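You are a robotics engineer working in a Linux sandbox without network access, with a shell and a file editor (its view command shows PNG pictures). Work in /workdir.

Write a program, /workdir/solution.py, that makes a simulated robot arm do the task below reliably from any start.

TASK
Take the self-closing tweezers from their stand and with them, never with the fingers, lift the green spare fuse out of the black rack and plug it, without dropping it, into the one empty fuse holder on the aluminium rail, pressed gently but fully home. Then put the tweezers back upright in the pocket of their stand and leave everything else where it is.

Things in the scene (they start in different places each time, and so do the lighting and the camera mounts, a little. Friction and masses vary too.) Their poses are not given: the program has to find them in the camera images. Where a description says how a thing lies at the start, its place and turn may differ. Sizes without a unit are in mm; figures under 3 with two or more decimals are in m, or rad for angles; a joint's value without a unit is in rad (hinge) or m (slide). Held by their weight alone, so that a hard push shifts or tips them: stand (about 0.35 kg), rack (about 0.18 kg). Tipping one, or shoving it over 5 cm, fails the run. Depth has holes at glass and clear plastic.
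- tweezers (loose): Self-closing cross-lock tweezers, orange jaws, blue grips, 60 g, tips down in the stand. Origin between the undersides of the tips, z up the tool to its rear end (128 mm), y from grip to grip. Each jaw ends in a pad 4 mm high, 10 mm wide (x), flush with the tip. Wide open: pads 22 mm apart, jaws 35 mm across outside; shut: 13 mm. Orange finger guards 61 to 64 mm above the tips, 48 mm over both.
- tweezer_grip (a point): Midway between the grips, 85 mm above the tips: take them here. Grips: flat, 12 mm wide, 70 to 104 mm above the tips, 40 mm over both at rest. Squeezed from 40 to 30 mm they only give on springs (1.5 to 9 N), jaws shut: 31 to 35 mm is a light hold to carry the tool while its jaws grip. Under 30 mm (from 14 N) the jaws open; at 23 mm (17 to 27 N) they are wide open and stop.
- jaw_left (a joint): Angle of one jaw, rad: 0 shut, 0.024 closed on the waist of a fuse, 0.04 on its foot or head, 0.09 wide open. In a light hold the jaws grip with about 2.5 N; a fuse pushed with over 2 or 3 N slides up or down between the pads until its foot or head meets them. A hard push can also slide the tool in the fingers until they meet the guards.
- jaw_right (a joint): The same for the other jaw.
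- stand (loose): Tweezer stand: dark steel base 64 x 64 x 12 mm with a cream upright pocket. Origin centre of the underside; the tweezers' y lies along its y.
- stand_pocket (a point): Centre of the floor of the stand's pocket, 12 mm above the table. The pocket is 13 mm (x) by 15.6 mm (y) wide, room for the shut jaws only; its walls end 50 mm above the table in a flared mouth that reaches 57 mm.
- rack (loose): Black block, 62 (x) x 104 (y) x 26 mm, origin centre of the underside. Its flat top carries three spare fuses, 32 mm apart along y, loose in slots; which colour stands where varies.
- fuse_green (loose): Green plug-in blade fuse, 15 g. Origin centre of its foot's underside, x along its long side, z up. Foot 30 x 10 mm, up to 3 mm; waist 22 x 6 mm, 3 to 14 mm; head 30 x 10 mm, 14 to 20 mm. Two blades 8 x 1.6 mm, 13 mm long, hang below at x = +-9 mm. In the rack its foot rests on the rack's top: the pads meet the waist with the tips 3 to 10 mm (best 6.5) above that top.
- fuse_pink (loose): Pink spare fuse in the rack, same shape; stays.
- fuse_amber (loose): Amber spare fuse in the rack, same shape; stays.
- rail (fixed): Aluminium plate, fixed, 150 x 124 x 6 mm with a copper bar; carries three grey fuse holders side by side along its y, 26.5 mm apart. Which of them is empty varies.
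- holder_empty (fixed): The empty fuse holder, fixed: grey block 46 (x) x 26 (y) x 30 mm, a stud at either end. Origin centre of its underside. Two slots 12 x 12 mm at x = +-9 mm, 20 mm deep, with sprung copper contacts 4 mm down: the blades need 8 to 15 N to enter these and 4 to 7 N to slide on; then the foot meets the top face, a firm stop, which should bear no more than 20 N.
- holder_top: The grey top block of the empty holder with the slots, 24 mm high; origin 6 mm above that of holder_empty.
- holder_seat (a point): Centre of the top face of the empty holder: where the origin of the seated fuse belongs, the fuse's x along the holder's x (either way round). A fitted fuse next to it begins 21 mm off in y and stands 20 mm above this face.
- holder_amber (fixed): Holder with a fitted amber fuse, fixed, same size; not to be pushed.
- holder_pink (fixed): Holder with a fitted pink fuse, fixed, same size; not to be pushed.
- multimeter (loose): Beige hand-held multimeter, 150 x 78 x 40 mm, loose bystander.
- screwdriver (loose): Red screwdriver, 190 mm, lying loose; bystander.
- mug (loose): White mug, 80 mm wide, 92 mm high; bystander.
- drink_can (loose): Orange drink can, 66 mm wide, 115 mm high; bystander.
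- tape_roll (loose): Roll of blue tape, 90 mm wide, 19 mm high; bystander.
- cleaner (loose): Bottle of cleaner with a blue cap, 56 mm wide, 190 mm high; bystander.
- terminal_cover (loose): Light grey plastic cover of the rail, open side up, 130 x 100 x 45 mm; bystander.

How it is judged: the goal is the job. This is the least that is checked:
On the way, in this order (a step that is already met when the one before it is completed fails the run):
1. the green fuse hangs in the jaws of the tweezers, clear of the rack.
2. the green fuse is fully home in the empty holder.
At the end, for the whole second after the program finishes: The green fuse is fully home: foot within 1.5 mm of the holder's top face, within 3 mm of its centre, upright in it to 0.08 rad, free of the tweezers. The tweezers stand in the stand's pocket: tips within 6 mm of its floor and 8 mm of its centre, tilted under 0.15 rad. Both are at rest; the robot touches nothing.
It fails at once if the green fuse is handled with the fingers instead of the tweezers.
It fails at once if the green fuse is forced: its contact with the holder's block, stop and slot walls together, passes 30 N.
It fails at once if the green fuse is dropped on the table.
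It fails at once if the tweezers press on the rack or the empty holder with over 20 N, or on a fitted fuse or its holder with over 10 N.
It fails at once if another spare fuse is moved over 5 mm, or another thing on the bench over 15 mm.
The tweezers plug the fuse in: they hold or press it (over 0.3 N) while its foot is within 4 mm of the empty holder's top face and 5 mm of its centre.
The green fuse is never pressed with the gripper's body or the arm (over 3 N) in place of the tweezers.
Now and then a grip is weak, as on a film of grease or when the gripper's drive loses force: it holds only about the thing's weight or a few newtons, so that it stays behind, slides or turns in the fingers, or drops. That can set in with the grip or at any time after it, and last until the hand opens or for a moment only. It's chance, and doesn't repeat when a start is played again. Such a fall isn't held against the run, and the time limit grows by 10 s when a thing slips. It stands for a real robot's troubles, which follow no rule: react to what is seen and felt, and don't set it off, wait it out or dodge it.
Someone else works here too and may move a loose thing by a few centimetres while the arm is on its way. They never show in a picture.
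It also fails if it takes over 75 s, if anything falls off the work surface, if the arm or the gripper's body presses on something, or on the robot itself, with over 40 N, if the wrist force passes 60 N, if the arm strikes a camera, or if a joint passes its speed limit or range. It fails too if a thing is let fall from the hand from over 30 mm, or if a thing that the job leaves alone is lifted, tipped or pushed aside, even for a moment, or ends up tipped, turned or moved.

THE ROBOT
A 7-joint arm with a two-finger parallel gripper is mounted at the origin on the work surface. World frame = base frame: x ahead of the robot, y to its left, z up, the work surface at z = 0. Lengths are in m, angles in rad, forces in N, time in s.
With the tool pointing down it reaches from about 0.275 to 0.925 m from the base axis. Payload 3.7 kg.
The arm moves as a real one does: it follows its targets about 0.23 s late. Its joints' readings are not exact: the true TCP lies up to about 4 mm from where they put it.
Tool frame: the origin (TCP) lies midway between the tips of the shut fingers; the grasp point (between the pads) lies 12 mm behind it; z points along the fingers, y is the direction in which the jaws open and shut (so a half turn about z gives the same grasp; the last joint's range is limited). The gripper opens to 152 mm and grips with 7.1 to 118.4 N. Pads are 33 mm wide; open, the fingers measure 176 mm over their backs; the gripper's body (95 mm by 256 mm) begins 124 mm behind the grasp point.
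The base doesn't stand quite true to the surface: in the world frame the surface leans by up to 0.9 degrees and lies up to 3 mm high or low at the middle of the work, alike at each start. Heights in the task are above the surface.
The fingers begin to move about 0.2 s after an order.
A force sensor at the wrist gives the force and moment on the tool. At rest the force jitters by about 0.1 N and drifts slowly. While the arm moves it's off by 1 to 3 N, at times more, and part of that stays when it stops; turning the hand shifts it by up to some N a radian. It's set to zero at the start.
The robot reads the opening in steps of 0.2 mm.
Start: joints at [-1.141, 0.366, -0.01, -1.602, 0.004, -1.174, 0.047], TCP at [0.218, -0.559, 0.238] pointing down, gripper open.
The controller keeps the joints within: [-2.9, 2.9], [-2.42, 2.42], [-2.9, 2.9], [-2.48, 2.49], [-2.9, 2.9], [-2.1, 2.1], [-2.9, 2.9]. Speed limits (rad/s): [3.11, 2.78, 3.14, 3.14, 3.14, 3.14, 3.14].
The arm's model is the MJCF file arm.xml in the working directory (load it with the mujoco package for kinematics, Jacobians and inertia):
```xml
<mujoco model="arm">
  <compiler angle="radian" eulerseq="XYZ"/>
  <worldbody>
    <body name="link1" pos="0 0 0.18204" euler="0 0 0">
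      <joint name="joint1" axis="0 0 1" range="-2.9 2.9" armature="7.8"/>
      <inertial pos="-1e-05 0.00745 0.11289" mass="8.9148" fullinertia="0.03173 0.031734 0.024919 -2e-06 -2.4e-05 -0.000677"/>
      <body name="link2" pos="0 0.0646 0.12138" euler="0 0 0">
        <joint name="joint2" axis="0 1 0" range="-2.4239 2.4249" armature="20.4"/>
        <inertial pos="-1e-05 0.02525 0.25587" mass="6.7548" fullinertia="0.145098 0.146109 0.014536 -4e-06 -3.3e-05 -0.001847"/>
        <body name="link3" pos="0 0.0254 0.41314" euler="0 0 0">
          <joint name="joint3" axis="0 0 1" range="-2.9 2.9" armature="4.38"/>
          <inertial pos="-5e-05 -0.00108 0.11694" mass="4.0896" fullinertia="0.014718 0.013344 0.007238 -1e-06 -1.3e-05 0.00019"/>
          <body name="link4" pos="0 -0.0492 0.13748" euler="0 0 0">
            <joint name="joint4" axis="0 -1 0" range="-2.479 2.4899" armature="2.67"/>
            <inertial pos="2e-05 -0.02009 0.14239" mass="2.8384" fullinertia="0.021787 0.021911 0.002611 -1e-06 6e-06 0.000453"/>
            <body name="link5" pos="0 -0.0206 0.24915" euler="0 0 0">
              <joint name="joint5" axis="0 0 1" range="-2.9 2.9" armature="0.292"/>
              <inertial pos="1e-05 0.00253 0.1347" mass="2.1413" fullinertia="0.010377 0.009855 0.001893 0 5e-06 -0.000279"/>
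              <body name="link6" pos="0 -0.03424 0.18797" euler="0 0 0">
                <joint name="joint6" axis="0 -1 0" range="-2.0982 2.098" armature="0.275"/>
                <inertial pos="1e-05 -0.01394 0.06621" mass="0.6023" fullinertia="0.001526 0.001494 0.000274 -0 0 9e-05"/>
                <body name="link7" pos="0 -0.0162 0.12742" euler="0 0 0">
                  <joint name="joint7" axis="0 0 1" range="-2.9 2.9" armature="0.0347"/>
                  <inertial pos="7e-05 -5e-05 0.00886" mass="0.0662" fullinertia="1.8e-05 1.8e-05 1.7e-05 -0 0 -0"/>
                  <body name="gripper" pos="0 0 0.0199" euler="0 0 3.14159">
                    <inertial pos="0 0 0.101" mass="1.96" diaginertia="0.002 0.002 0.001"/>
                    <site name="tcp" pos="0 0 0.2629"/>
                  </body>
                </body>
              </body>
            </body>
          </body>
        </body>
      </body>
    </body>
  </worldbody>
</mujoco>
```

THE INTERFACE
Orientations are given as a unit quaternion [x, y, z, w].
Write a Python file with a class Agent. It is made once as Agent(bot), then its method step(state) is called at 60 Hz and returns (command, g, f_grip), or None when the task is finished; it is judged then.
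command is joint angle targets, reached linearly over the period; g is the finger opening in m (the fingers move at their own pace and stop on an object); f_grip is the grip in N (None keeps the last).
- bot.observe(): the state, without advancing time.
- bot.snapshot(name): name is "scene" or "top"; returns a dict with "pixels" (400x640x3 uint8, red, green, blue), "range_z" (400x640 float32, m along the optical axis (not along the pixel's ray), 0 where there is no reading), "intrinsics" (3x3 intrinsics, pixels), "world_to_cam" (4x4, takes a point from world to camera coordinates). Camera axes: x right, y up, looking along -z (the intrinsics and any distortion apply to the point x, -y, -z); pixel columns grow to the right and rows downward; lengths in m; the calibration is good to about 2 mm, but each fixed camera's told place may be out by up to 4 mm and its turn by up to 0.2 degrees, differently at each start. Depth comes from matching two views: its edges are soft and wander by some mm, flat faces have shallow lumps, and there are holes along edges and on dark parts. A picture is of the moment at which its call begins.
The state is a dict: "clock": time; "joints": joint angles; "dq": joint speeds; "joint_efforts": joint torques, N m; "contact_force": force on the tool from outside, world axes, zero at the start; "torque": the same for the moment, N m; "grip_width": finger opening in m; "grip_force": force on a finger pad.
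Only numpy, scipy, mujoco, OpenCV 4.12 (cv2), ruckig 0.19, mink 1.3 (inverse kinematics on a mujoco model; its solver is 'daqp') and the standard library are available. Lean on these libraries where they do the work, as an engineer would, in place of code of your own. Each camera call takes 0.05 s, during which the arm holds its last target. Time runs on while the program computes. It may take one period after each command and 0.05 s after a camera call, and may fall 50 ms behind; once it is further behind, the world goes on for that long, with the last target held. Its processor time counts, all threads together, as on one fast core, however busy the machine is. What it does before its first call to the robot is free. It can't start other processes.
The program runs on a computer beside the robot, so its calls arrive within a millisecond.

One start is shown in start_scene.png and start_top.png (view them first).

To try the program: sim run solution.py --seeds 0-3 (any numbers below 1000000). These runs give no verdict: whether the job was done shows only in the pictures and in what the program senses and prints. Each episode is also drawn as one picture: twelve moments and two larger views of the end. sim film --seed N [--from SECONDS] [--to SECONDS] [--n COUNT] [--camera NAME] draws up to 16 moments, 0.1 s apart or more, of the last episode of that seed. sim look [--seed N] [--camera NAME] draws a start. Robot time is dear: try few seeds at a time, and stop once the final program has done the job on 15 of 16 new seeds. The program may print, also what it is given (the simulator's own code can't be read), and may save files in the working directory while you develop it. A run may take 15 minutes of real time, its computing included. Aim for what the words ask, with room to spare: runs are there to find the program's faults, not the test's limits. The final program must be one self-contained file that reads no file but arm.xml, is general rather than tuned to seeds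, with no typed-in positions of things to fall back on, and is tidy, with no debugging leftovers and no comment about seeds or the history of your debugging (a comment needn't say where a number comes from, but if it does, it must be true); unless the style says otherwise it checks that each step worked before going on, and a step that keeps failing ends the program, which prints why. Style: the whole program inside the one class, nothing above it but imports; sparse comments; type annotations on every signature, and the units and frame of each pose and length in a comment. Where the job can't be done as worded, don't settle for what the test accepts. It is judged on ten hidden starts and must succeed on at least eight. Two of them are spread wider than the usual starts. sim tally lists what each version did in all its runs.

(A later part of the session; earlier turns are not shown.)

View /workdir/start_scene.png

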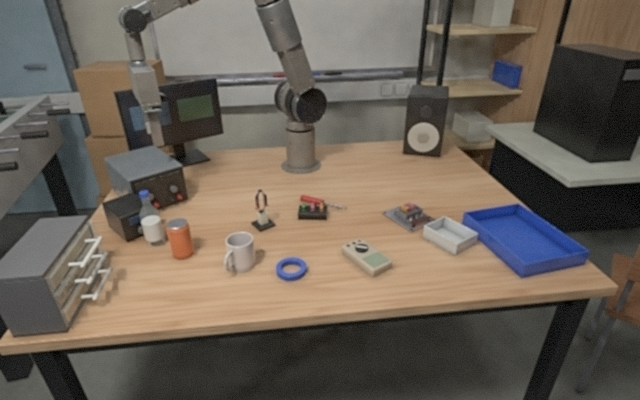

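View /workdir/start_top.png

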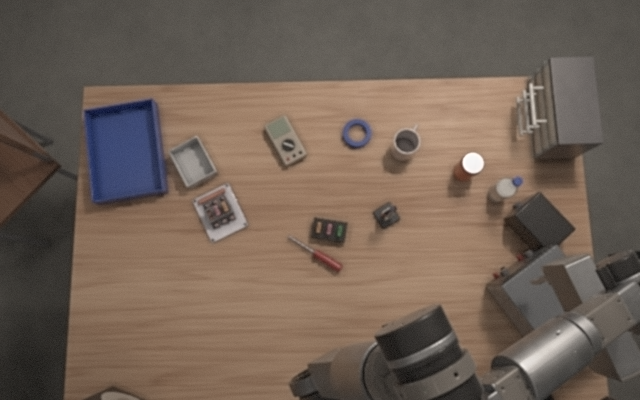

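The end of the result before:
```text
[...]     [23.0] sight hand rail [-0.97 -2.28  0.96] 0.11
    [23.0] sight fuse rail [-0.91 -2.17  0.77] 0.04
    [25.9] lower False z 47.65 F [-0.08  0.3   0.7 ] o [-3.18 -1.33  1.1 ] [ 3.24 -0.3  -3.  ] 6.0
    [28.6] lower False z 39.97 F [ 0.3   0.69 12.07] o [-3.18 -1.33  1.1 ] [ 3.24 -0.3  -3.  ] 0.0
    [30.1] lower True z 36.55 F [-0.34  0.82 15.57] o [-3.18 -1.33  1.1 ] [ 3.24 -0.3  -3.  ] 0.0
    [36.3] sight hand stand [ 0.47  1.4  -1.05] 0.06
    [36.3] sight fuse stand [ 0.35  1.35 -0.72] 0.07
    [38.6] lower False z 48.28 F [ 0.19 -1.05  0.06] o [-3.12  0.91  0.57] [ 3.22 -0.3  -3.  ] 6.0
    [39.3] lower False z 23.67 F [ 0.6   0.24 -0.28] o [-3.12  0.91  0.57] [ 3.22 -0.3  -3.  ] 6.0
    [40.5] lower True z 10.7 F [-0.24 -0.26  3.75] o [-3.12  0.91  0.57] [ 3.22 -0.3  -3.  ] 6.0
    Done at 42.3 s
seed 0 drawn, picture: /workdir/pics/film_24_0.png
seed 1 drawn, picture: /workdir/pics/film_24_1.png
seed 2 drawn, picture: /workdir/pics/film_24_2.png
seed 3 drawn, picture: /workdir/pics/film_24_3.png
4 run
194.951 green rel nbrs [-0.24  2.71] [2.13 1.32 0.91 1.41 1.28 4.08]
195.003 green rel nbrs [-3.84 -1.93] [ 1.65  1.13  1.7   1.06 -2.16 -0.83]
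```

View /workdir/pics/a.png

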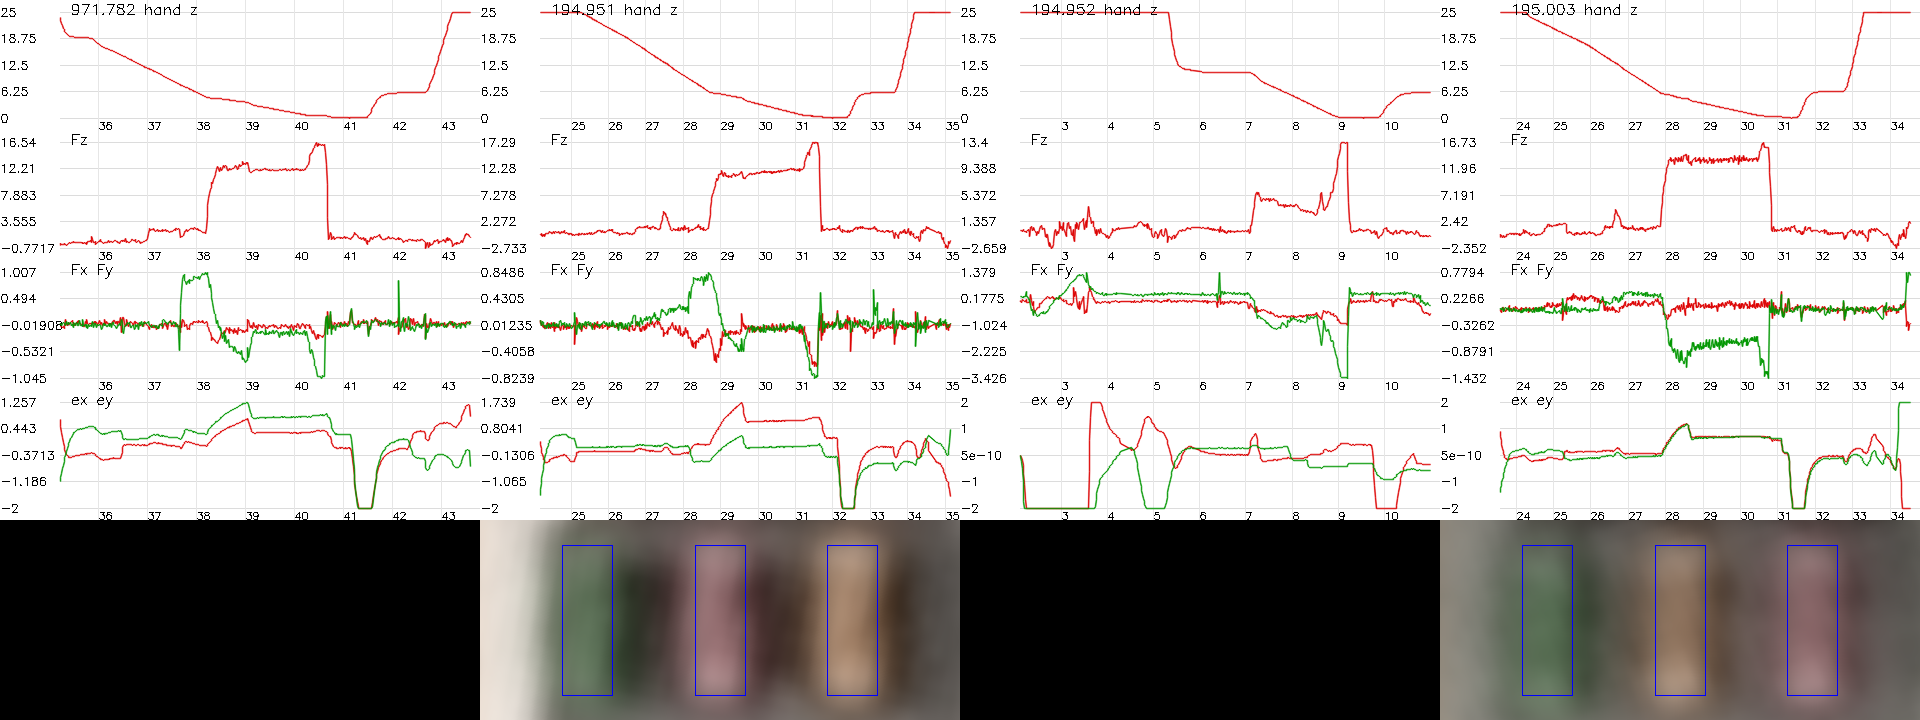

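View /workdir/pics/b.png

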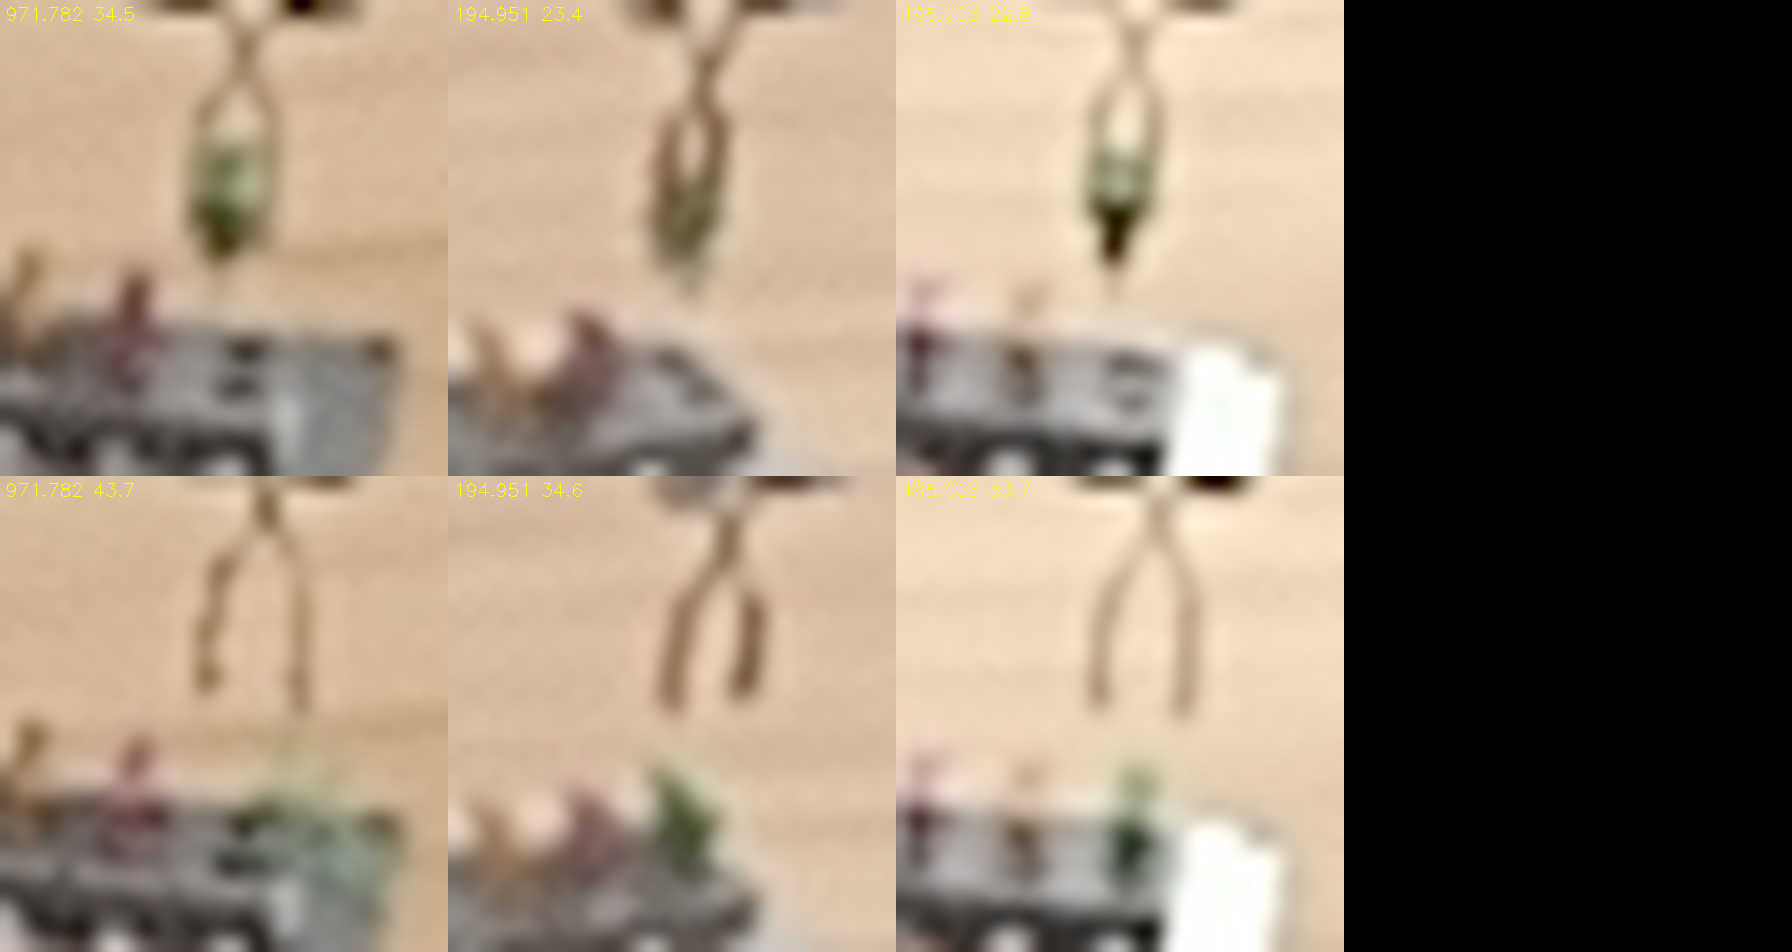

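```bash
cd /workdir; sed -i "s/s.t0=f'{time.time():.3f}'/s.t0=f'{time.time():.6f}'/" dev/wrap.py; python dev/pl.py 194.952; python dev/vw.py 194.952; python - <<'E'
import sys;sys.path.insert(0,'dev')
from vw import *
L,V=load('194.952')
for v in V[2:]:
    a=agent(v);print(v['t'],v['cam'],a.places['stand'].round(4),a.scene_shift['stand'].round(4))
E
```

View /workdir/pics/a.png

View /workdir/pics/b.png

```text
4.3333 scene [ 0.466  -0.1671 -1.0507] [-0.0081  0.0051  0.    ]
5.8917 scene [ 0.466  -0.1671 -1.0507] [-0.0081  0.0051  0.    ]
13.5417 scene [ 0.466  -0.1671 -1.0507] [-0.0081  0.0051  0.    ]
15.025 scene [ 0.466  -0.1671 -1.0507] [-0.0081  0.0051  0.    ]
18.2833 scene [ 0.466  -0.1671 -1.0507] [-0.0081  0.0051  0.    ]
18.4333 top [ 0.466  -0.1671 -1.0507] [-0.0081  0.0051  0.    ]
20.1833 scene [ 0.466  -0.1671 -1.0507] [-0.0081  0.0051  0.    ]
21.55 scene [ 0.466  -0.1671 -1.0507] [-0.0081  0.0051  0.    ]
23.6667 scene [ 0.466  -0.1671 -1.0507] [-0.0081  0.0051  0.    ]
24.9833 scene [ 0.466  -0.1671 -1.0507] [-0.0081  0.0051  0.    ]
26.8333 scene [ 0.466  -0.1671 -1.0507] [-0.0081  0.0051  0.    ]
26.9833 top [ 0.466  -0.1671 -1.0507] [-0.0081  0.0051  0.    ]
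28.7 scene [ 0.4627 -0.1622 -0.4813] [-0.0059  0.0009  0.    ]
30.0667 scene [ 0.4627 -0.1622 -0.4813] [-0.0059  0.0009  0.    ]
34.3417 scene [ 0.4627 -0.1622 -0.4813] [-0.0059  0.0009  0.    ]
34.4917 top [ 0.4627 -0.1622 -0.4813] [-0.0059  0.0009  0.    ]
36.1917 scene [ 0.463  -0.162  -0.4726] [-0.0061  0.0007  0.    ]
37.5417 scene [ 0.463  -0.162  -0.4726] [-0.0061  0.0007  0.    ]
```

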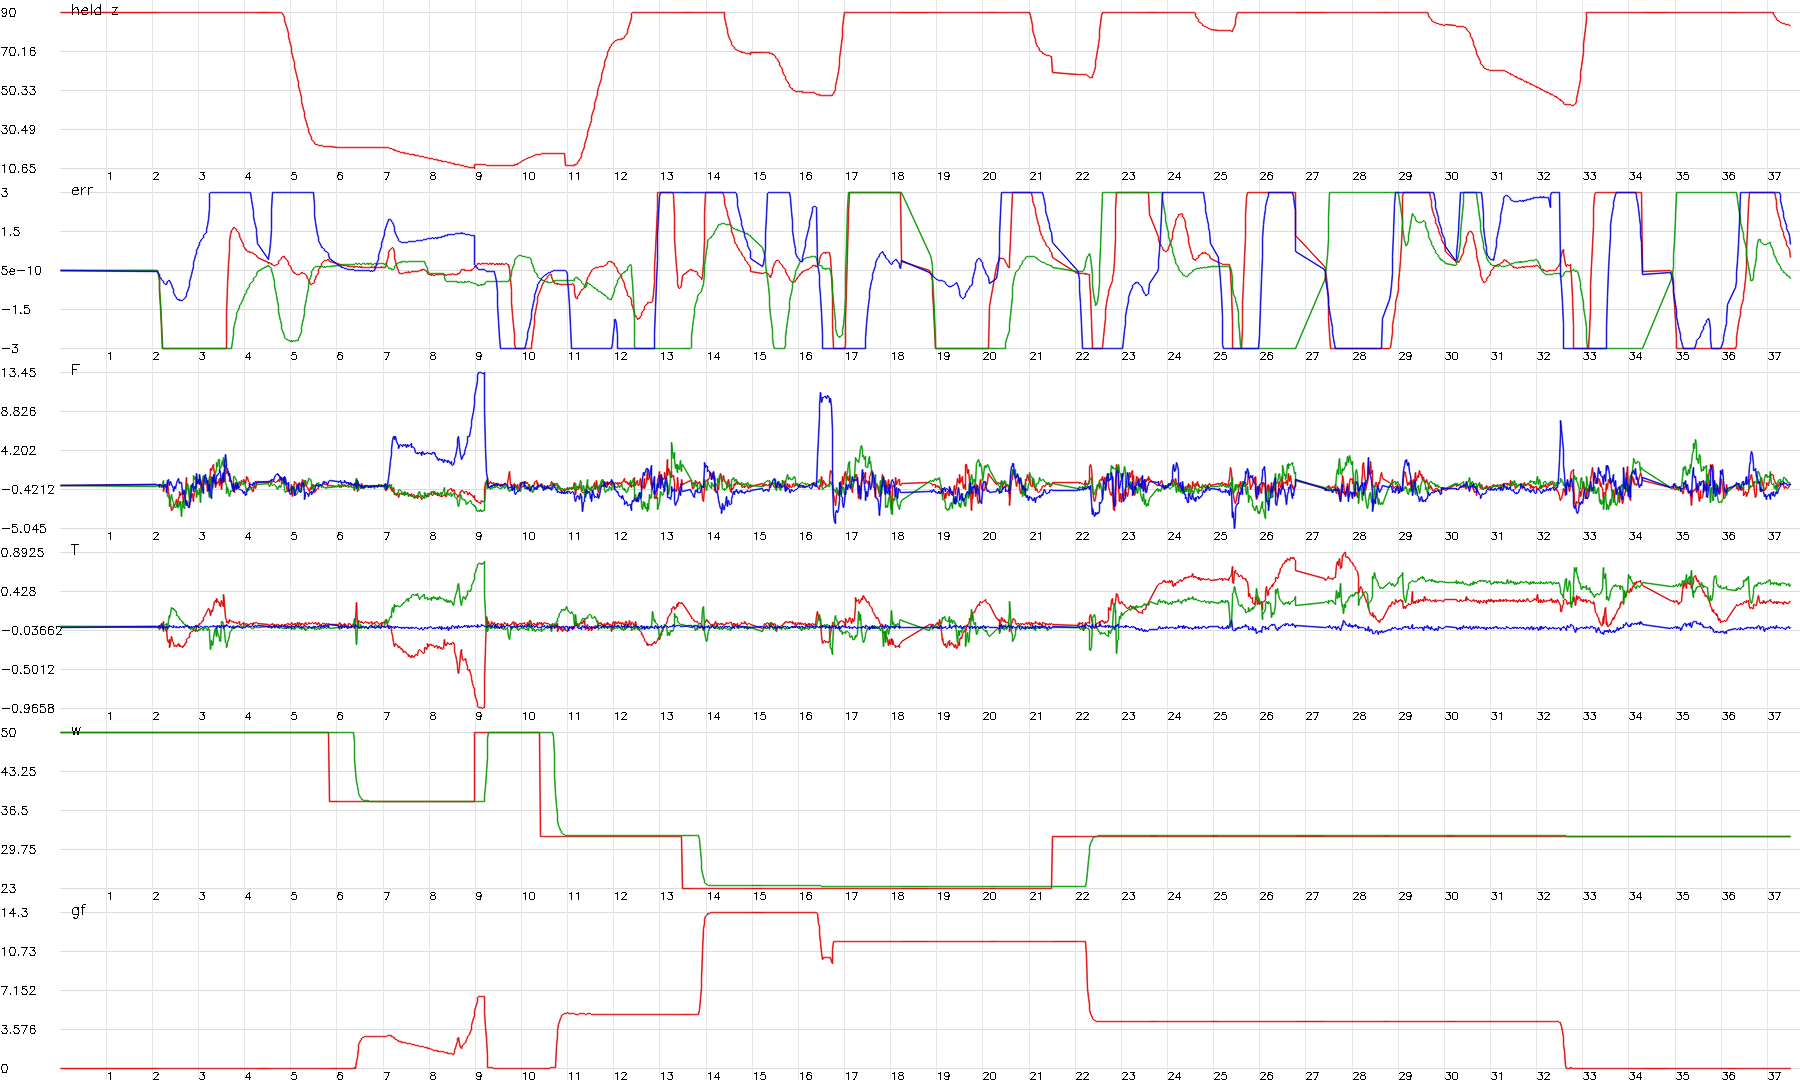

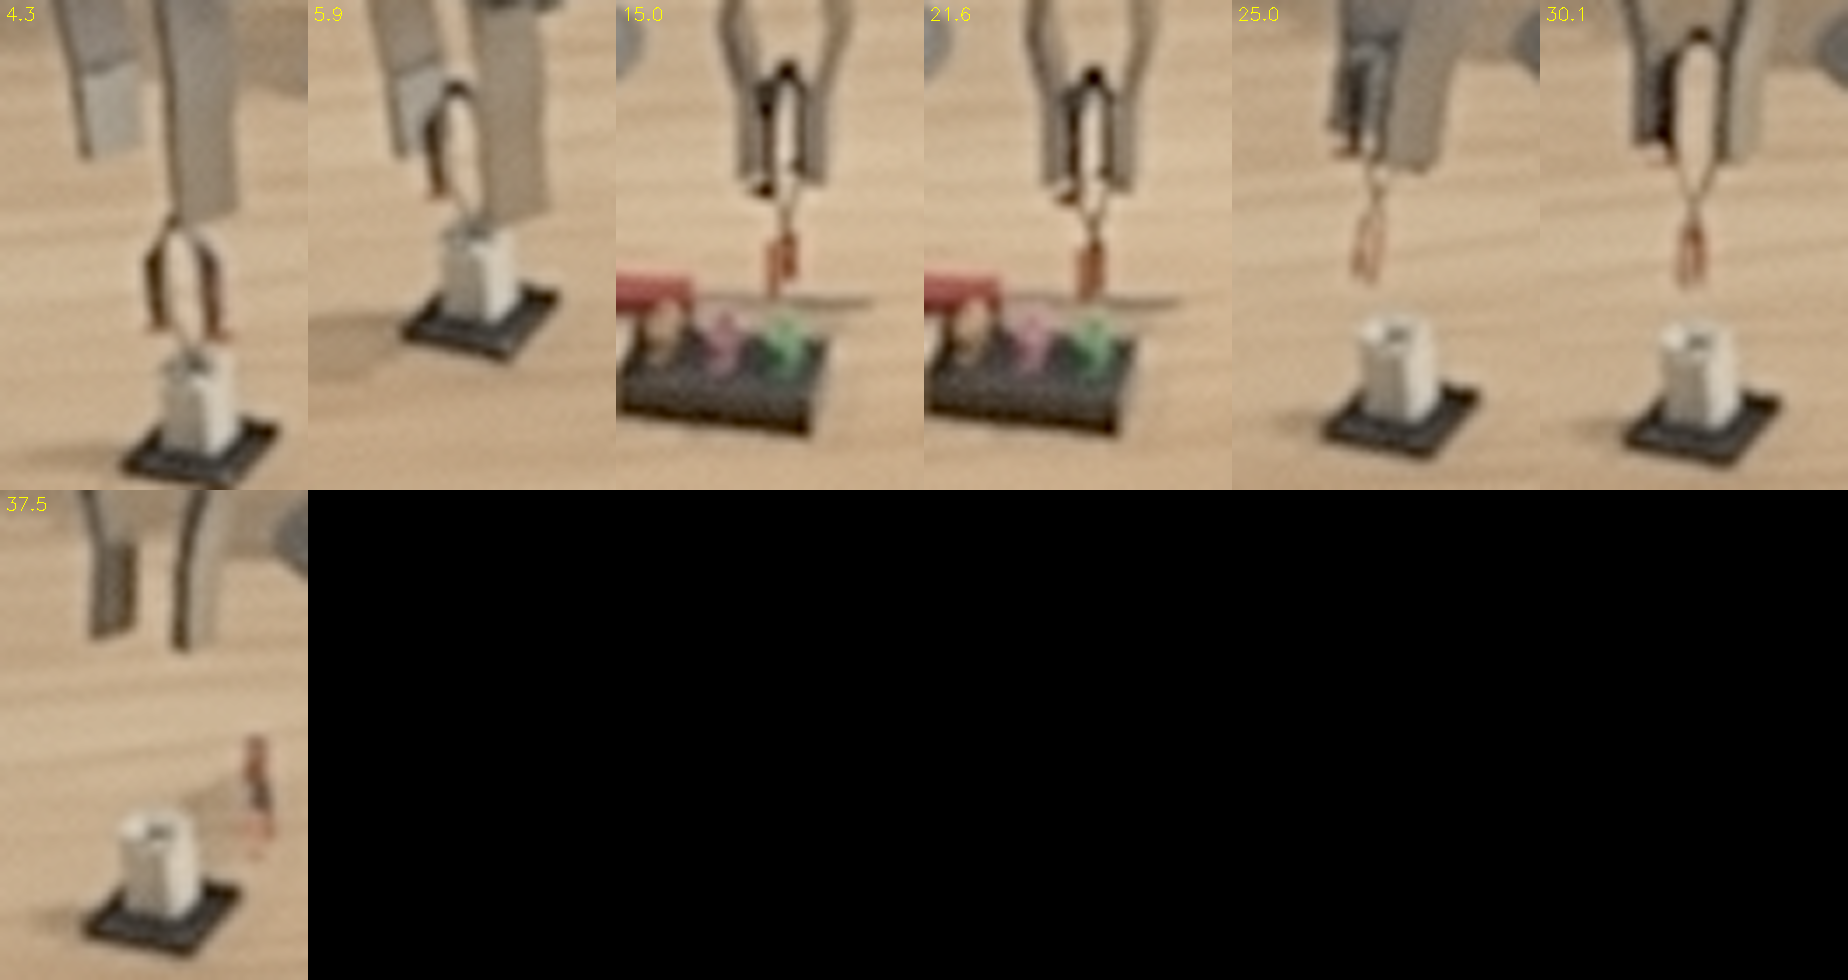

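```bash
cd /workdir; cat > /tmp/e.py <<'E'
import sys;sys.path.insert(0,'dev');from ed import *
between("    def _job(self)","    def _repeat(",'''    def _job(self) -> Steps:
        self._survey()
        self.target = self._coordinates(self._hand())
        yield from self._repeat(self._take_tweezers, "could not take the tweezers")
        yield from self._repeat(self._take_fuse, "could not lift the green fuse")
        yield from self._repeat(self._plug_fuse, "could not plug the fuse in")
        yield from self._repeat(self._release_fuse, "could not let go of the fuse")
        seated = self._is_seated(self._picture("scene"))
        yield from self._repeat(self._stow_tweezers, "could not put the tweezers back")
        if not seated:
            raise RuntimeError("the fuse does not look seated")
        print(f"Done at {self.state['clock']:.1f} s")

''')
rep("TRIES = 3","TRIES = 4")
between("    def _take_tweezers(","    # ---- Motion",'''    def _take_tweezers(self) -> Check:
        self.opening = self.OPEN
        self._forget_grasp()
        yield from self._go_above("stand", self.POCKET_FLOOR + self.REAR - self.GUARDS + 0.02)
        view = self._picture("scene")
        if not (yield from self._confirm("stand", view)):
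            return False
        position, axes, misfit = self._sight("hand", "stand", view, ("finger", "shin"))
        if misfit < 0.5:
            self._learn("hand", position, axes, 0.001)
        yield from self._travel(self._aim("stand", self.POCKET_FLOOR + 0.010), 0.12)
        yield from self._settle(0.001)
        if not (yield from self._confirm("stand", self._picture("scene"))):
            return False
        if not (yield from self._push_to_guards("stand", self.POCKET_FLOOR)):
            yield from self._set_fingers(self.OPEN)
            yield from self._find_again("stand")
            return self._report("the fingers did not meet the guards")
        yield from self._regrip(self._aim("stand", self.POCKET_FLOOR + self.PLAY), self.HOLD)
        self._loosen_estimate([9], 0.004)
        self._learn("tips", self._site("stand", 0)[:3, 3], self._hand()[:3, :1].T, 0.0008)
        self.empty_grip = self.state["grip_force"]
        if self.empty_grip < 4.0 or self.state["grip_width"] > self.HOLD + 0.002:
            yield from self._set_fingers(self.OPEN)
            return self._report("the grip on the tweezers is poor")
        yield from self._rise(self.POCKET_MOUTH + 0.015, 0.1)
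        yield from self._settle(0.004)
        self.tool_out = self.state["grip_force"] > 0.8 * self.empty_grip or not self._is_standing()
        return self.tool_out or self._report("the tweezers stayed behind")

    def _take_fuse(self) -> Check:
        yield from self._go_above("rack", self.RACK_TOP + 0.04, self.SPREAD)
        view = self._picture("scene")
        if not self._sight_tool("rack", view) or not self._jaws_open():
            yield from self._repeat(self._stow_tweezers, "could not set the tweezers down")
            yield from self._repeat(self._take_tweezers, "could not take the tweezers again")
            return False
        if not (yield from self._confirm("rack", view)):
            return False
        head = self.RACK_TOP + self.HEAD
        yield from self._travel(self._aim("rack", head + 0.003), 0.06)
        yield from self._settle()
        zero = yield from self._tare()
        for height, speed in ((head - 0.004, 0.010), (self.RACK_TOP + 0.0035, 0.025)):
            if (yield from self._lower(self._aim("rack", height), speed, 3.0, zero)):
                yield from self._find_again("rack")
                return self._report("the jaws met something on the way down")
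        yield from self._settle()
        yield from self._turn_upward(self._aim("rack", self.RACK_TOP + self.WAIST + self.JAW_RISE))
        yield from self._set_fingers(self.HOLD)
        # The wider the jaws are held, the more the grips' springs are eased.
        if self.state["grip_force"] < 0.76 * self.empty_grip:
            yield from self._set_fingers(self.SPREAD)
            return self._report("the pads missed the fuse's waist")
        self.loaded = True
        self._loosen_estimate([10, 11], 0.004)
        foot = self._site("rack", self.RACK_TOP)
        self._learn("fuse", foot[:3, 3], foot[:3, :1].T, 0.0006)
        self._learn("fuse", foot[:3, 3], foot[:3, 2:3].T, 0.0002)
        yield from self._rise(self.RACK_TOP + 0.022, 0.04, 0.004)
        yield from self._rise(self.RACK_TOP + 0.055, 0.12)
        yield from self._settle(0.0015)
        view = self._picture("scene")
        if self.state["grip_force"] > 0.92 * self.empty_grip:
            self.loaded = False
            yield from self._find_again("rack")
            return self._report("the fuse stayed in the rack")
        self._sight_tool("rack", view)
        return True

    def _plug_fuse(self) -> Check:
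        yield from self._go_above("rail", self.SEAT + 0.04)
        self._sight_tool("rail", self._picture("scene"))
        if self.state["grip_force"] > 0.95 * self.empty_grip:
            raise RuntimeError("the fuse is no longer in the jaws")
        touch = self.SEAT + self.BLADES
        if self.slid > self.PLAY + 0.003:
            # Half a blade pitch along x the blades stand on the holder's top face.
            yield from self._travel(self._aim("rail", touch + 0.005, 0.009), 0.06)
            yield from self._push_to_guards("rail", touch)
            yield from self._set_fingers(self.HOLD)
            yield from self._lift_off()
            return self._report("pushed the tweezers back into the fingers")
        for along in (0.0, 0.0, 0.003, -0.003):
            yield from self._travel(self._aim("rail", touch + 0.0025, along), 0.06)
            yield from self._settle()
            zero = yield from self._tare()
            self._learn_foot_on_pads()
            if not (yield from self._lower(self._aim("rail", touch - 0.002), 0.006, 5.5, zero)):
                if (yield from self._press_home(zero)):
                    return True
            height = self._held("fuse")[2, 3]
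            self._report(f"the fuse stopped {(height - self.SEAT) * 1e3:.1f} mm above its seat")
            if abs(height - touch) < 0.004:
                self._learn_height(touch)
            yield from self._lift_off()
            yield from self._rise(touch + 0.012, 0.06)
        return False

    def _press_home(self, zero: float) -> Check:
        # The push slides the tweezers in the fingers until the guards stop them.
        play, self.slid = self.slid, 0.0
        if not (yield from self._lower(self._aim("rail", self.SEAT + 0.0025), 0.006, self.ENTRY_FORCE, zero)):
            if not (yield from self._lower(self._aim("rail", self.SEAT - 0.005), 0.004, self.HOME_FORCE, zero)):
                raise RuntimeError("the fuse met no stop in the holder")
        gap = self._held("fuse")[2, 3] - self.SEAT
        if gap > min(play, self.PLAY) + 0.002:
            return False
        self.slid = float(np.clip(gap, 0.0, play))
        return True

    def _release_fuse(self) -> Check:
        goal = self.target.copy()
        goal[2] = self._hand()[2, 3] + max(self.PLAY - self.slid, 0.004)
        yield from self._regrip(goal, self.RELEASE)
        if not self._jaws_open():
            return False
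        self.loaded = False
        yield from self._rise(self.SEAT + self.HEAD + 0.004, 0.04, 0.004)
        yield from self._rise(self.SEAT + 0.05, 0.1)
        yield from self._settle(0.0015)
        if self.state["grip_force"] > 10.0:
            if self._sight_tool("rail", self._picture("scene")) or self._held("tips")[2, 3] > self.SEAT + self.HEAD:
                return True
        self._report("the tweezers stayed on the fuse")
        self.loaded = True
        if not (yield from self._push_to_guards("rail", self.SEAT)):
            raise RuntimeError("the tweezers fell out of the fingers")
        return False

    def _stow_tweezers(self) -> Check:
        yield from self._go_above("stand", self.POCKET_MOUTH + 0.025, self.HOLD)
        view = self._picture("scene")
        self._sight_tool("stand", view)
        if not (yield from self._confirm("stand", view)):
            return False
        yield from self._travel(self._aim("stand", self.POCKET_MOUTH + 0.003), 0.08)
        yield from self._settle()
        zero = yield from self._tare()
        for height, speed in ((self.POCKET_MOUTH - 0.011, 0.012), (self.POCKET_FLOOR + 0.004, 0.04),
                              (self.POCKET_FLOOR - 0.003, 0.008)):
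            if (yield from self._lower(self._aim("stand", height), speed, 5.0, zero)):
                break
        if self._held("tips")[2, 3] > self.POCKET_FLOOR + 0.008:
            yield from self._find_again("stand")
            return self._report("the tweezers stuck above the pocket's floor")
        yield from self._set_fingers(self.OPEN, 0.02)
        self.tool_out = False
        self._forget_grasp()
        yield from self._rise(self.POCKET_FLOOR + self.REAR - self.GUARDS + 0.04, 0.2)
        yield from self._settle(0.004)
        if not self._is_standing():
            raise RuntimeError("the tweezers are not standing in the pocket")
        return True

    def _push_to_guards(self, name: str, height: float) -> Check:
        """Slides the fingers down to the guards while what they hold rests at a bench height (m)."""
        yield from self._set_fingers(self.LOOSE)
        zero = yield from self._tare()
        self.slid = 0.0
        if self.loaded:
            self._learn_foot_on_pads()
        for above, speed in ((0.010, 0.02), (-0.009, 0.007)):
            if (yield from self._lower(self._aim(name, height + above), speed, 10.0, zero)):
                self._learn_height(height + 0.0005)
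                return True
        return False

    def _regrip(self, goal: np.ndarray, opening: float) -> Steps:
        """Takes the standing tweezers anew from a slightly higher target, clear of the guards."""
        yield from self._set_fingers(self.FREE, 0.008)
        before = self._hand()[2, 3]
        yield from self._turn_upward(goal)
        yield from self._set_fingers(opening)
        self.slid += self._hand()[2, 3] - before

    def _jaws_open(self) -> bool:
        opened = self.state["grip_width"] < self.opening + 0.0015 and self.state["grip_force"] > 15.0
        return opened or self._report("the jaws did not open")

    def _confirm(self, name: str, view: View) -> Check:
        """True if a loose thing is where it was; otherwise finds it anew."""
        expected = self.places[name] + self.scene_shift[name]
        seen, misfit = self._refine(name, view, expected, False)
        if misfit < 0.5 and np.linalg.norm((seen - expected)[:2] * [0.6, 1]) < 0.0035 or self.unseen == name:
            return True
        before = self.places[name]
        yield from self._find_again(name)
        if np.linalg.norm((self.places[name] - before)[:2]) < 0.003:
            self.unseen = name
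        return False

    def _find_again(self, name: str) -> Steps:
        """Swings the arm out of the top camera's view of a thing and finds that anew."""
        self._report(f"looking for the {name} again")
        yield from self._rise(self.CARRY, 0.3, 0.03)
        x, y, _ = self.places[name]
        bearing = np.arctan2(y, x) + (0.7 if y < 0 else -0.7)
        aside = [0.45 * np.cos(bearing), 0.45 * np.sin(bearing), self.CARRY + self.GUARDS + self.slid]
        yield from self._travel(np.r_[aside, self.target[3:]], 0.5)
        yield from self._settle(0.02)
        self.backdrop = self._picture("scene")
        self._locate(name, self._picture("top"), self.backdrop)

''')
rep("self.empty_grip = 0.0\n","self.empty_grip = 0.0\n        self.unseen = \"\"  # a thing that only the top camera could make out\n")
rep("        self.opening = self.OPEN\n        # Hand","        self.opening = self.OPEN\n        self.nudge = np.zeros(7)  # added to the joint targets, rad\n        # Hand")
rep("return self.ik.q.copy(), ","return self.ik.q + self.nudge, ")
rep("[0.004, 0.004, 0.003] + [0.003] * 6 + [1e-6] * 3","[4, 4, 3.5, 5, 4, 3, 3, 8, 3, 0, 0, 0]) * 1e-6")
rep("[4, 4, 3.5, 5, 4, 3, 3, 8, 3, 0, 0, 0]) * 1e-6))","[4, 4, 3.5, 5, 4, 3, 3, 8, 3, 0, 0, 0])) * 1e-6")
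rep("PLAY = 0.005","PLAY = 0.006")
between("    def _turn_upward(","    def _travel(",'''    def _turn_upward(self, goal: np.ndarray) -> Steps:
        """Ends a descent with a small rise. Joint friction makes the hand swerve as it
        reverses, so this is done while it touches nothing."""
        yield from self._travel(goal, 0.08)
        for _ in range(150):
            offset = self._hand()[:3, 3] - goal[:3]
            if abs(offset[2]) < 0.0007 and np.linalg.norm(offset) < 0.0015:
                return
            yield

    def _lift_off(self) -> Steps:
        """Leaves a contact with the shoulder alone, since the wrist would break free first and drag."""
        start = self._hand()[2, 3]
        while self.nudge[1] > -0.04 and self._hand()[2, 3] < start + 0.0005:
            self.nudge[1] -= 0.06 * self.DT
            yield
        yield from self._wait(0.2)
        rise = -self.nudge[1] * np.hypot(*self.target[:2])
        for _ in range(20):
            self.target[2] += rise / 20
            self.nudge[1] += rise / 20 / np.hypot(*self.target[:2])
            yield
        self.nudge[1] = 0.0

    def _wait(self, seconds: float) -> Steps:
        for _ in range(round(seconds / self.DT)):
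            yield

''')
rep("        for _ in range(6):\n            yield\n","        yield from self._wait(0.1)\n")
rep("tolerance: float = 0.0007, patience: float = 0.8","tolerance: float = 0.0007");rep("range(int(patience / self.DT))","range(48)")
rep("zero: np.ndarray) -> Check:\n        \"\"\"Goes","zero: float) -> Check:\n        \"\"\"Goes");rep("[2] - zero[2]","[2] - zero")
between("    def _tare(","    def _set_fingers(",'''    def _tare(self) -> Generator[None, None, float]:
        readings = []
        for _ in range(8):
            yield
            readings.append(self.state["contact_force"][2])
        return float(np.mean(readings))

''')
rep("            self.target[2] = max(goal[2], self.target[2] - speed * easing * self.DT)\n","            self.target[2] -= np.clip(self.target[2] - goal[2], 0.0, speed * easing * self.DT)\n")
between("    def _sight_fingers(","    def _sight_tool(","")
rep('''        self._sight_fingers(name, view)
        focus''','''        focus''')
rep('''        if misfit < 0.6 and np.linalg.norm(position - self._held("fuse")[:3, 3]) < 0.004:
''','''        offset = position - self._held("fuse")[:3, 3]
        if misfit < 0.35 and abs(offset[2]) < 0.0035 and np.linalg.norm(offset) < 0.007:
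''')
between("    def _in_place(","    def _colour(",'''    def _is_seated(self, view: View) -> bool:
        seat = self._pose(*self.scene_shift["rail"]) @ self._site("rail", self.SEAT)

        def build(offset: np.ndarray) -> list[Agent.Part]:
            return self._placed(self._fuse("fuse", 0, 0), seat @ self._pose(0, *offset))

        offset, misfit = self._fit(view, build, np.zeros(2), [0.001, 0.001], (1, 0, 0, 0), ("",), self.backdrop)
        return bool(misfit < 0.4 and abs(offset).max() < 0.005)

    def _is_standing(self) -> bool:
        """Whether the depth picture shows the tweezers' upper half over the pocket."""
        middle = self._site("stand", self.POCKET_FLOOR + 0.08)[:3, 3] + self.scene_shift["stand"]
        points = self._cloud(self._picture("scene"))
        return bool((abs(points - middle) < [0.035, 0.03, 0.02]).all(-1).sum() >= 6)

''')
between('''        if name == "stand":
            guesses +=''','''        usual = np.mean''','''        if name == "stand":
            fits = [self._refine(name, top, np.r_[place[:2], yaw], True)
                    for place in guesses for yaw in (-0.52, 0.0, 0.52)]
            place = fits[np.argmin([misfit for _, misfit in fits])][0]
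            guesses = [place, place - [0, 0, np.copysign(np.pi / 2, place[2])]]
            if self.tool_out:
                guesses = [place for place in guesses if abs(np.cos(place[2] - self.places[name][2])) > 0.7]
        else:
            guesses = [self._refine(name, top, guesses[0], True)[0]]
''')
rep("(2, 2, 1, 1, 0, 0, 0, 0))","(2, 1, 1, 0, 0, 0))")
rep('''            seen, scene_misfit = self._refine(name, scene, place + usual, False)
''','''            seen, _ = self._refine(name, scene, place + usual, False)
            seen, scene_misfit = self._refine(name, scene, seen, False)
''')
save()
E
python /tmp/e.py; sed -i "s/s.state\['contact_force'\]-zero\[:3\]/round(s.state['contact_force'][2]-zero,1),'gf',round(s.state['grip_force'],2)/" dev/wrap.py
cat > dev/off.py <<'E'
import sys,glob,pickle,time,numpy as np;sys.path.insert(0,'dev');sys.path.insert(0,'.')
import solution
from multiprocessing import Pool
np.set_printoptions(precision=2,suppress=True,linewidth=200)
def one(f):
    c=pickle.load(open(f,'rb'));R=[];rng=np.random.default_rng(0)
    for rep in range(6):
        # turn and shift the whole world so that the search grid and yaws differ
        W=solution.Agent._pose(*rng.uniform(-.01,.01,2),0,rng.uniform(-.25,.25)*(rep>0));W[:2,3]+=np.array([.55,0])-W[:2,:2]@[.55,0]
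        class B:
            def observe(s):return c['st']
            def snapshot(s,n):
                d=dict(c[n][rng.integers(len(c[n]))]);d['world_to_cam']=d['world_to_cam']@np.linalg.inv(W);return d
        a=solution.Agent(B());t=time.time();a._survey();r=[]
        for n in('rack','rail','stand'):
            T=np.linalg.inv(W)@np.linalg.inv(a.to_bench)@a._pose(*a.places[n][:2],0,a.places[n][2]);r+=[*(T[:2,3]*1e3),np.arctan2(T[1,0],T[0,0])*100,*(a.scene_shift[n]@W[:3,:3])[:2]*1e3]
        R.append(r+[a.green,a.empty])
    R=np.array(R);return f'{R.mean(0)}\n   range {np.ptp(R,axis=0)} {time.time()-t:.1f}'
with Pool(4) as p:print('\n'.join(p.map(one,sorted(glob.glob('data/cap*')))))
E
OMP_NUM_THREADS=1 python dev/off.py
```

```text
[ 625.28  -13.6   -49.8     1.2    -2.08  416.94  334.35   18.02    5.25   -3.55  479.9  -160.84  -56.27    3.05   -2.39   -1.      1.  ]
   range [0.94 0.47 0.86 1.25 0.78 1.79 0.61 0.31 1.72 0.74 1.43 0.62 3.65 2.78 0.61 0.   0.  ] 2.1
[ 639.99  -16.44    5.02    0.84   -6.48  486.9   200.59  -33.76   -1.25   -3.96  475.97 -103.1    53.84    3.02   -6.65    1.      1.  ]
   range [1.34 0.31 1.27 2.   0.65 1.75 0.51 0.5  2.52 0.56 1.03 0.51 0.73 2.64 1.02 0.   0.  ] 2.0
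[ 544.41   42.96    1.52   -1.1     1.12  417.22  204.35   20.45    3.43    2.68  463.65 -165.2     9.81   -0.83   -0.04    1.     -1.  ]
   range [0.92 0.32 0.27 1.26 0.52 0.81 0.37 0.84 0.95 0.53 0.85 0.4  0.35 1.25 0.35 0.   0.  ] 2.0
[ 466.42   82.39  -34.93   -5.52   -1.6   545.6   257.73  -39.52   -2.98   -0.78  460.86 -161.98  -48.84   -6.14   -1.28    1.      1.  ]
   range [1.71 0.68 0.19 3.28 1.1  1.88 0.55 0.33 3.78 1.22 1.8  0.82 1.4  3.67 0.95 0.   0.  ] 2.0
[ 667.95 -107.7   -21.62    5.24    1.71  623.57  223.26    1.59    6.16    2.78  425.89 -234.23  -31.56    4.74    1.96    0.      0.  ]
   range [1.46 0.84 0.32 2.41 1.23 1.66 0.88 0.32 3.14 1.13 1.55 1.12 0.51 2.1  1.61 0.   0.  ] 1.9
[ 587.76  -55.56  -26.84    1.28   -0.38  474.22  211.57   36.7     7.01   -0.81  540.7  -251.03  -24.77    2.34    0.4    -1.     -1.  ]
   range [0.74 0.65 0.15 1.19 0.73 0.92 0.46 0.58 2.14 1.26 0.5  0.42 0.7  1.01 1.03 0.   0.  ] 2.0
[ 707.37 -109.92   -2.4     2.31    0.22  453.83  261.06  -15.52    2.93   -1.71  418.92 -180.57  -50.36    2.78   -0.31    1.      0.  ]
   range [1.15 0.47 0.64 1.52 0.5  1.27 0.28 0.25 1.77 0.94 1.34 0.44 0.7  2.71 0.81 0.   0.  ] 1.9
[ 647.6   -27.8    35.75   -1.13   -2.53  616.72  290.8   -35.81    2.28    1.01  412.9  -277.61  -14.4     0.38   -2.52    1.      1.  ]
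   range [0.99 1.1  1.1  1.43 1.38 0.89 0.62 0.33 1.66 1.32 0.69 0.82 0.73 1.43 1.32 0.   0.  ] 2.0
[ 668.53  124.11  -15.38    1.99    5.87  521.74  165.92  -17.04   -2.48    7.6   471.18 -290.61  -42.56    4.27    5.42   -1.     -1.  ]
   range [2.2  0.6  0.54 3.25 1.18 1.82 0.59 1.13 2.62 1.13 1.73 0.56 0.72 1.87 1.14 0.   0.  ] 1.9
[ 587.58    5.88  -11.89   -3.8    -1.64  564.1   332.89   -1.81   -3.8    -1.76  454.28 -261.29   33.91   -6.57   -1.44   -1.     -1.  ]
   range [1.52 0.91 0.59 2.71 1.31 1.92 1.24 0.78 3.19 1.54 1.33 1.32 1.62 1.78 1.83 0.   0.  ] 1.9
[ 557.23 -129.47  -24.43    9.31    3.98  518.22  283.86   11.46    9.22    6.55  418.76 -256.5    34.09   12.34    5.4     0.     -1.  ]
   range [1.75 1.23 0.32 2.67 1.84 1.89 1.27 0.4  3.22 1.93 1.49 1.36 1.14 3.11 2.   0.   0.  ] 1.9
[ 631.06  -94.65    1.42    8.92   -3.21  585.71  169.46  -36.94   11.41   -3.92  363.03 -356.98  -55.75   11.41   -0.84    1.      0.  ]
   range [0.99 0.29 0.91 1.54 0.51 1.07 0.54 0.4  1.54 0.82 0.57 0.57 0.72 3.3  1.16 0.   0.  ] 2.0
```

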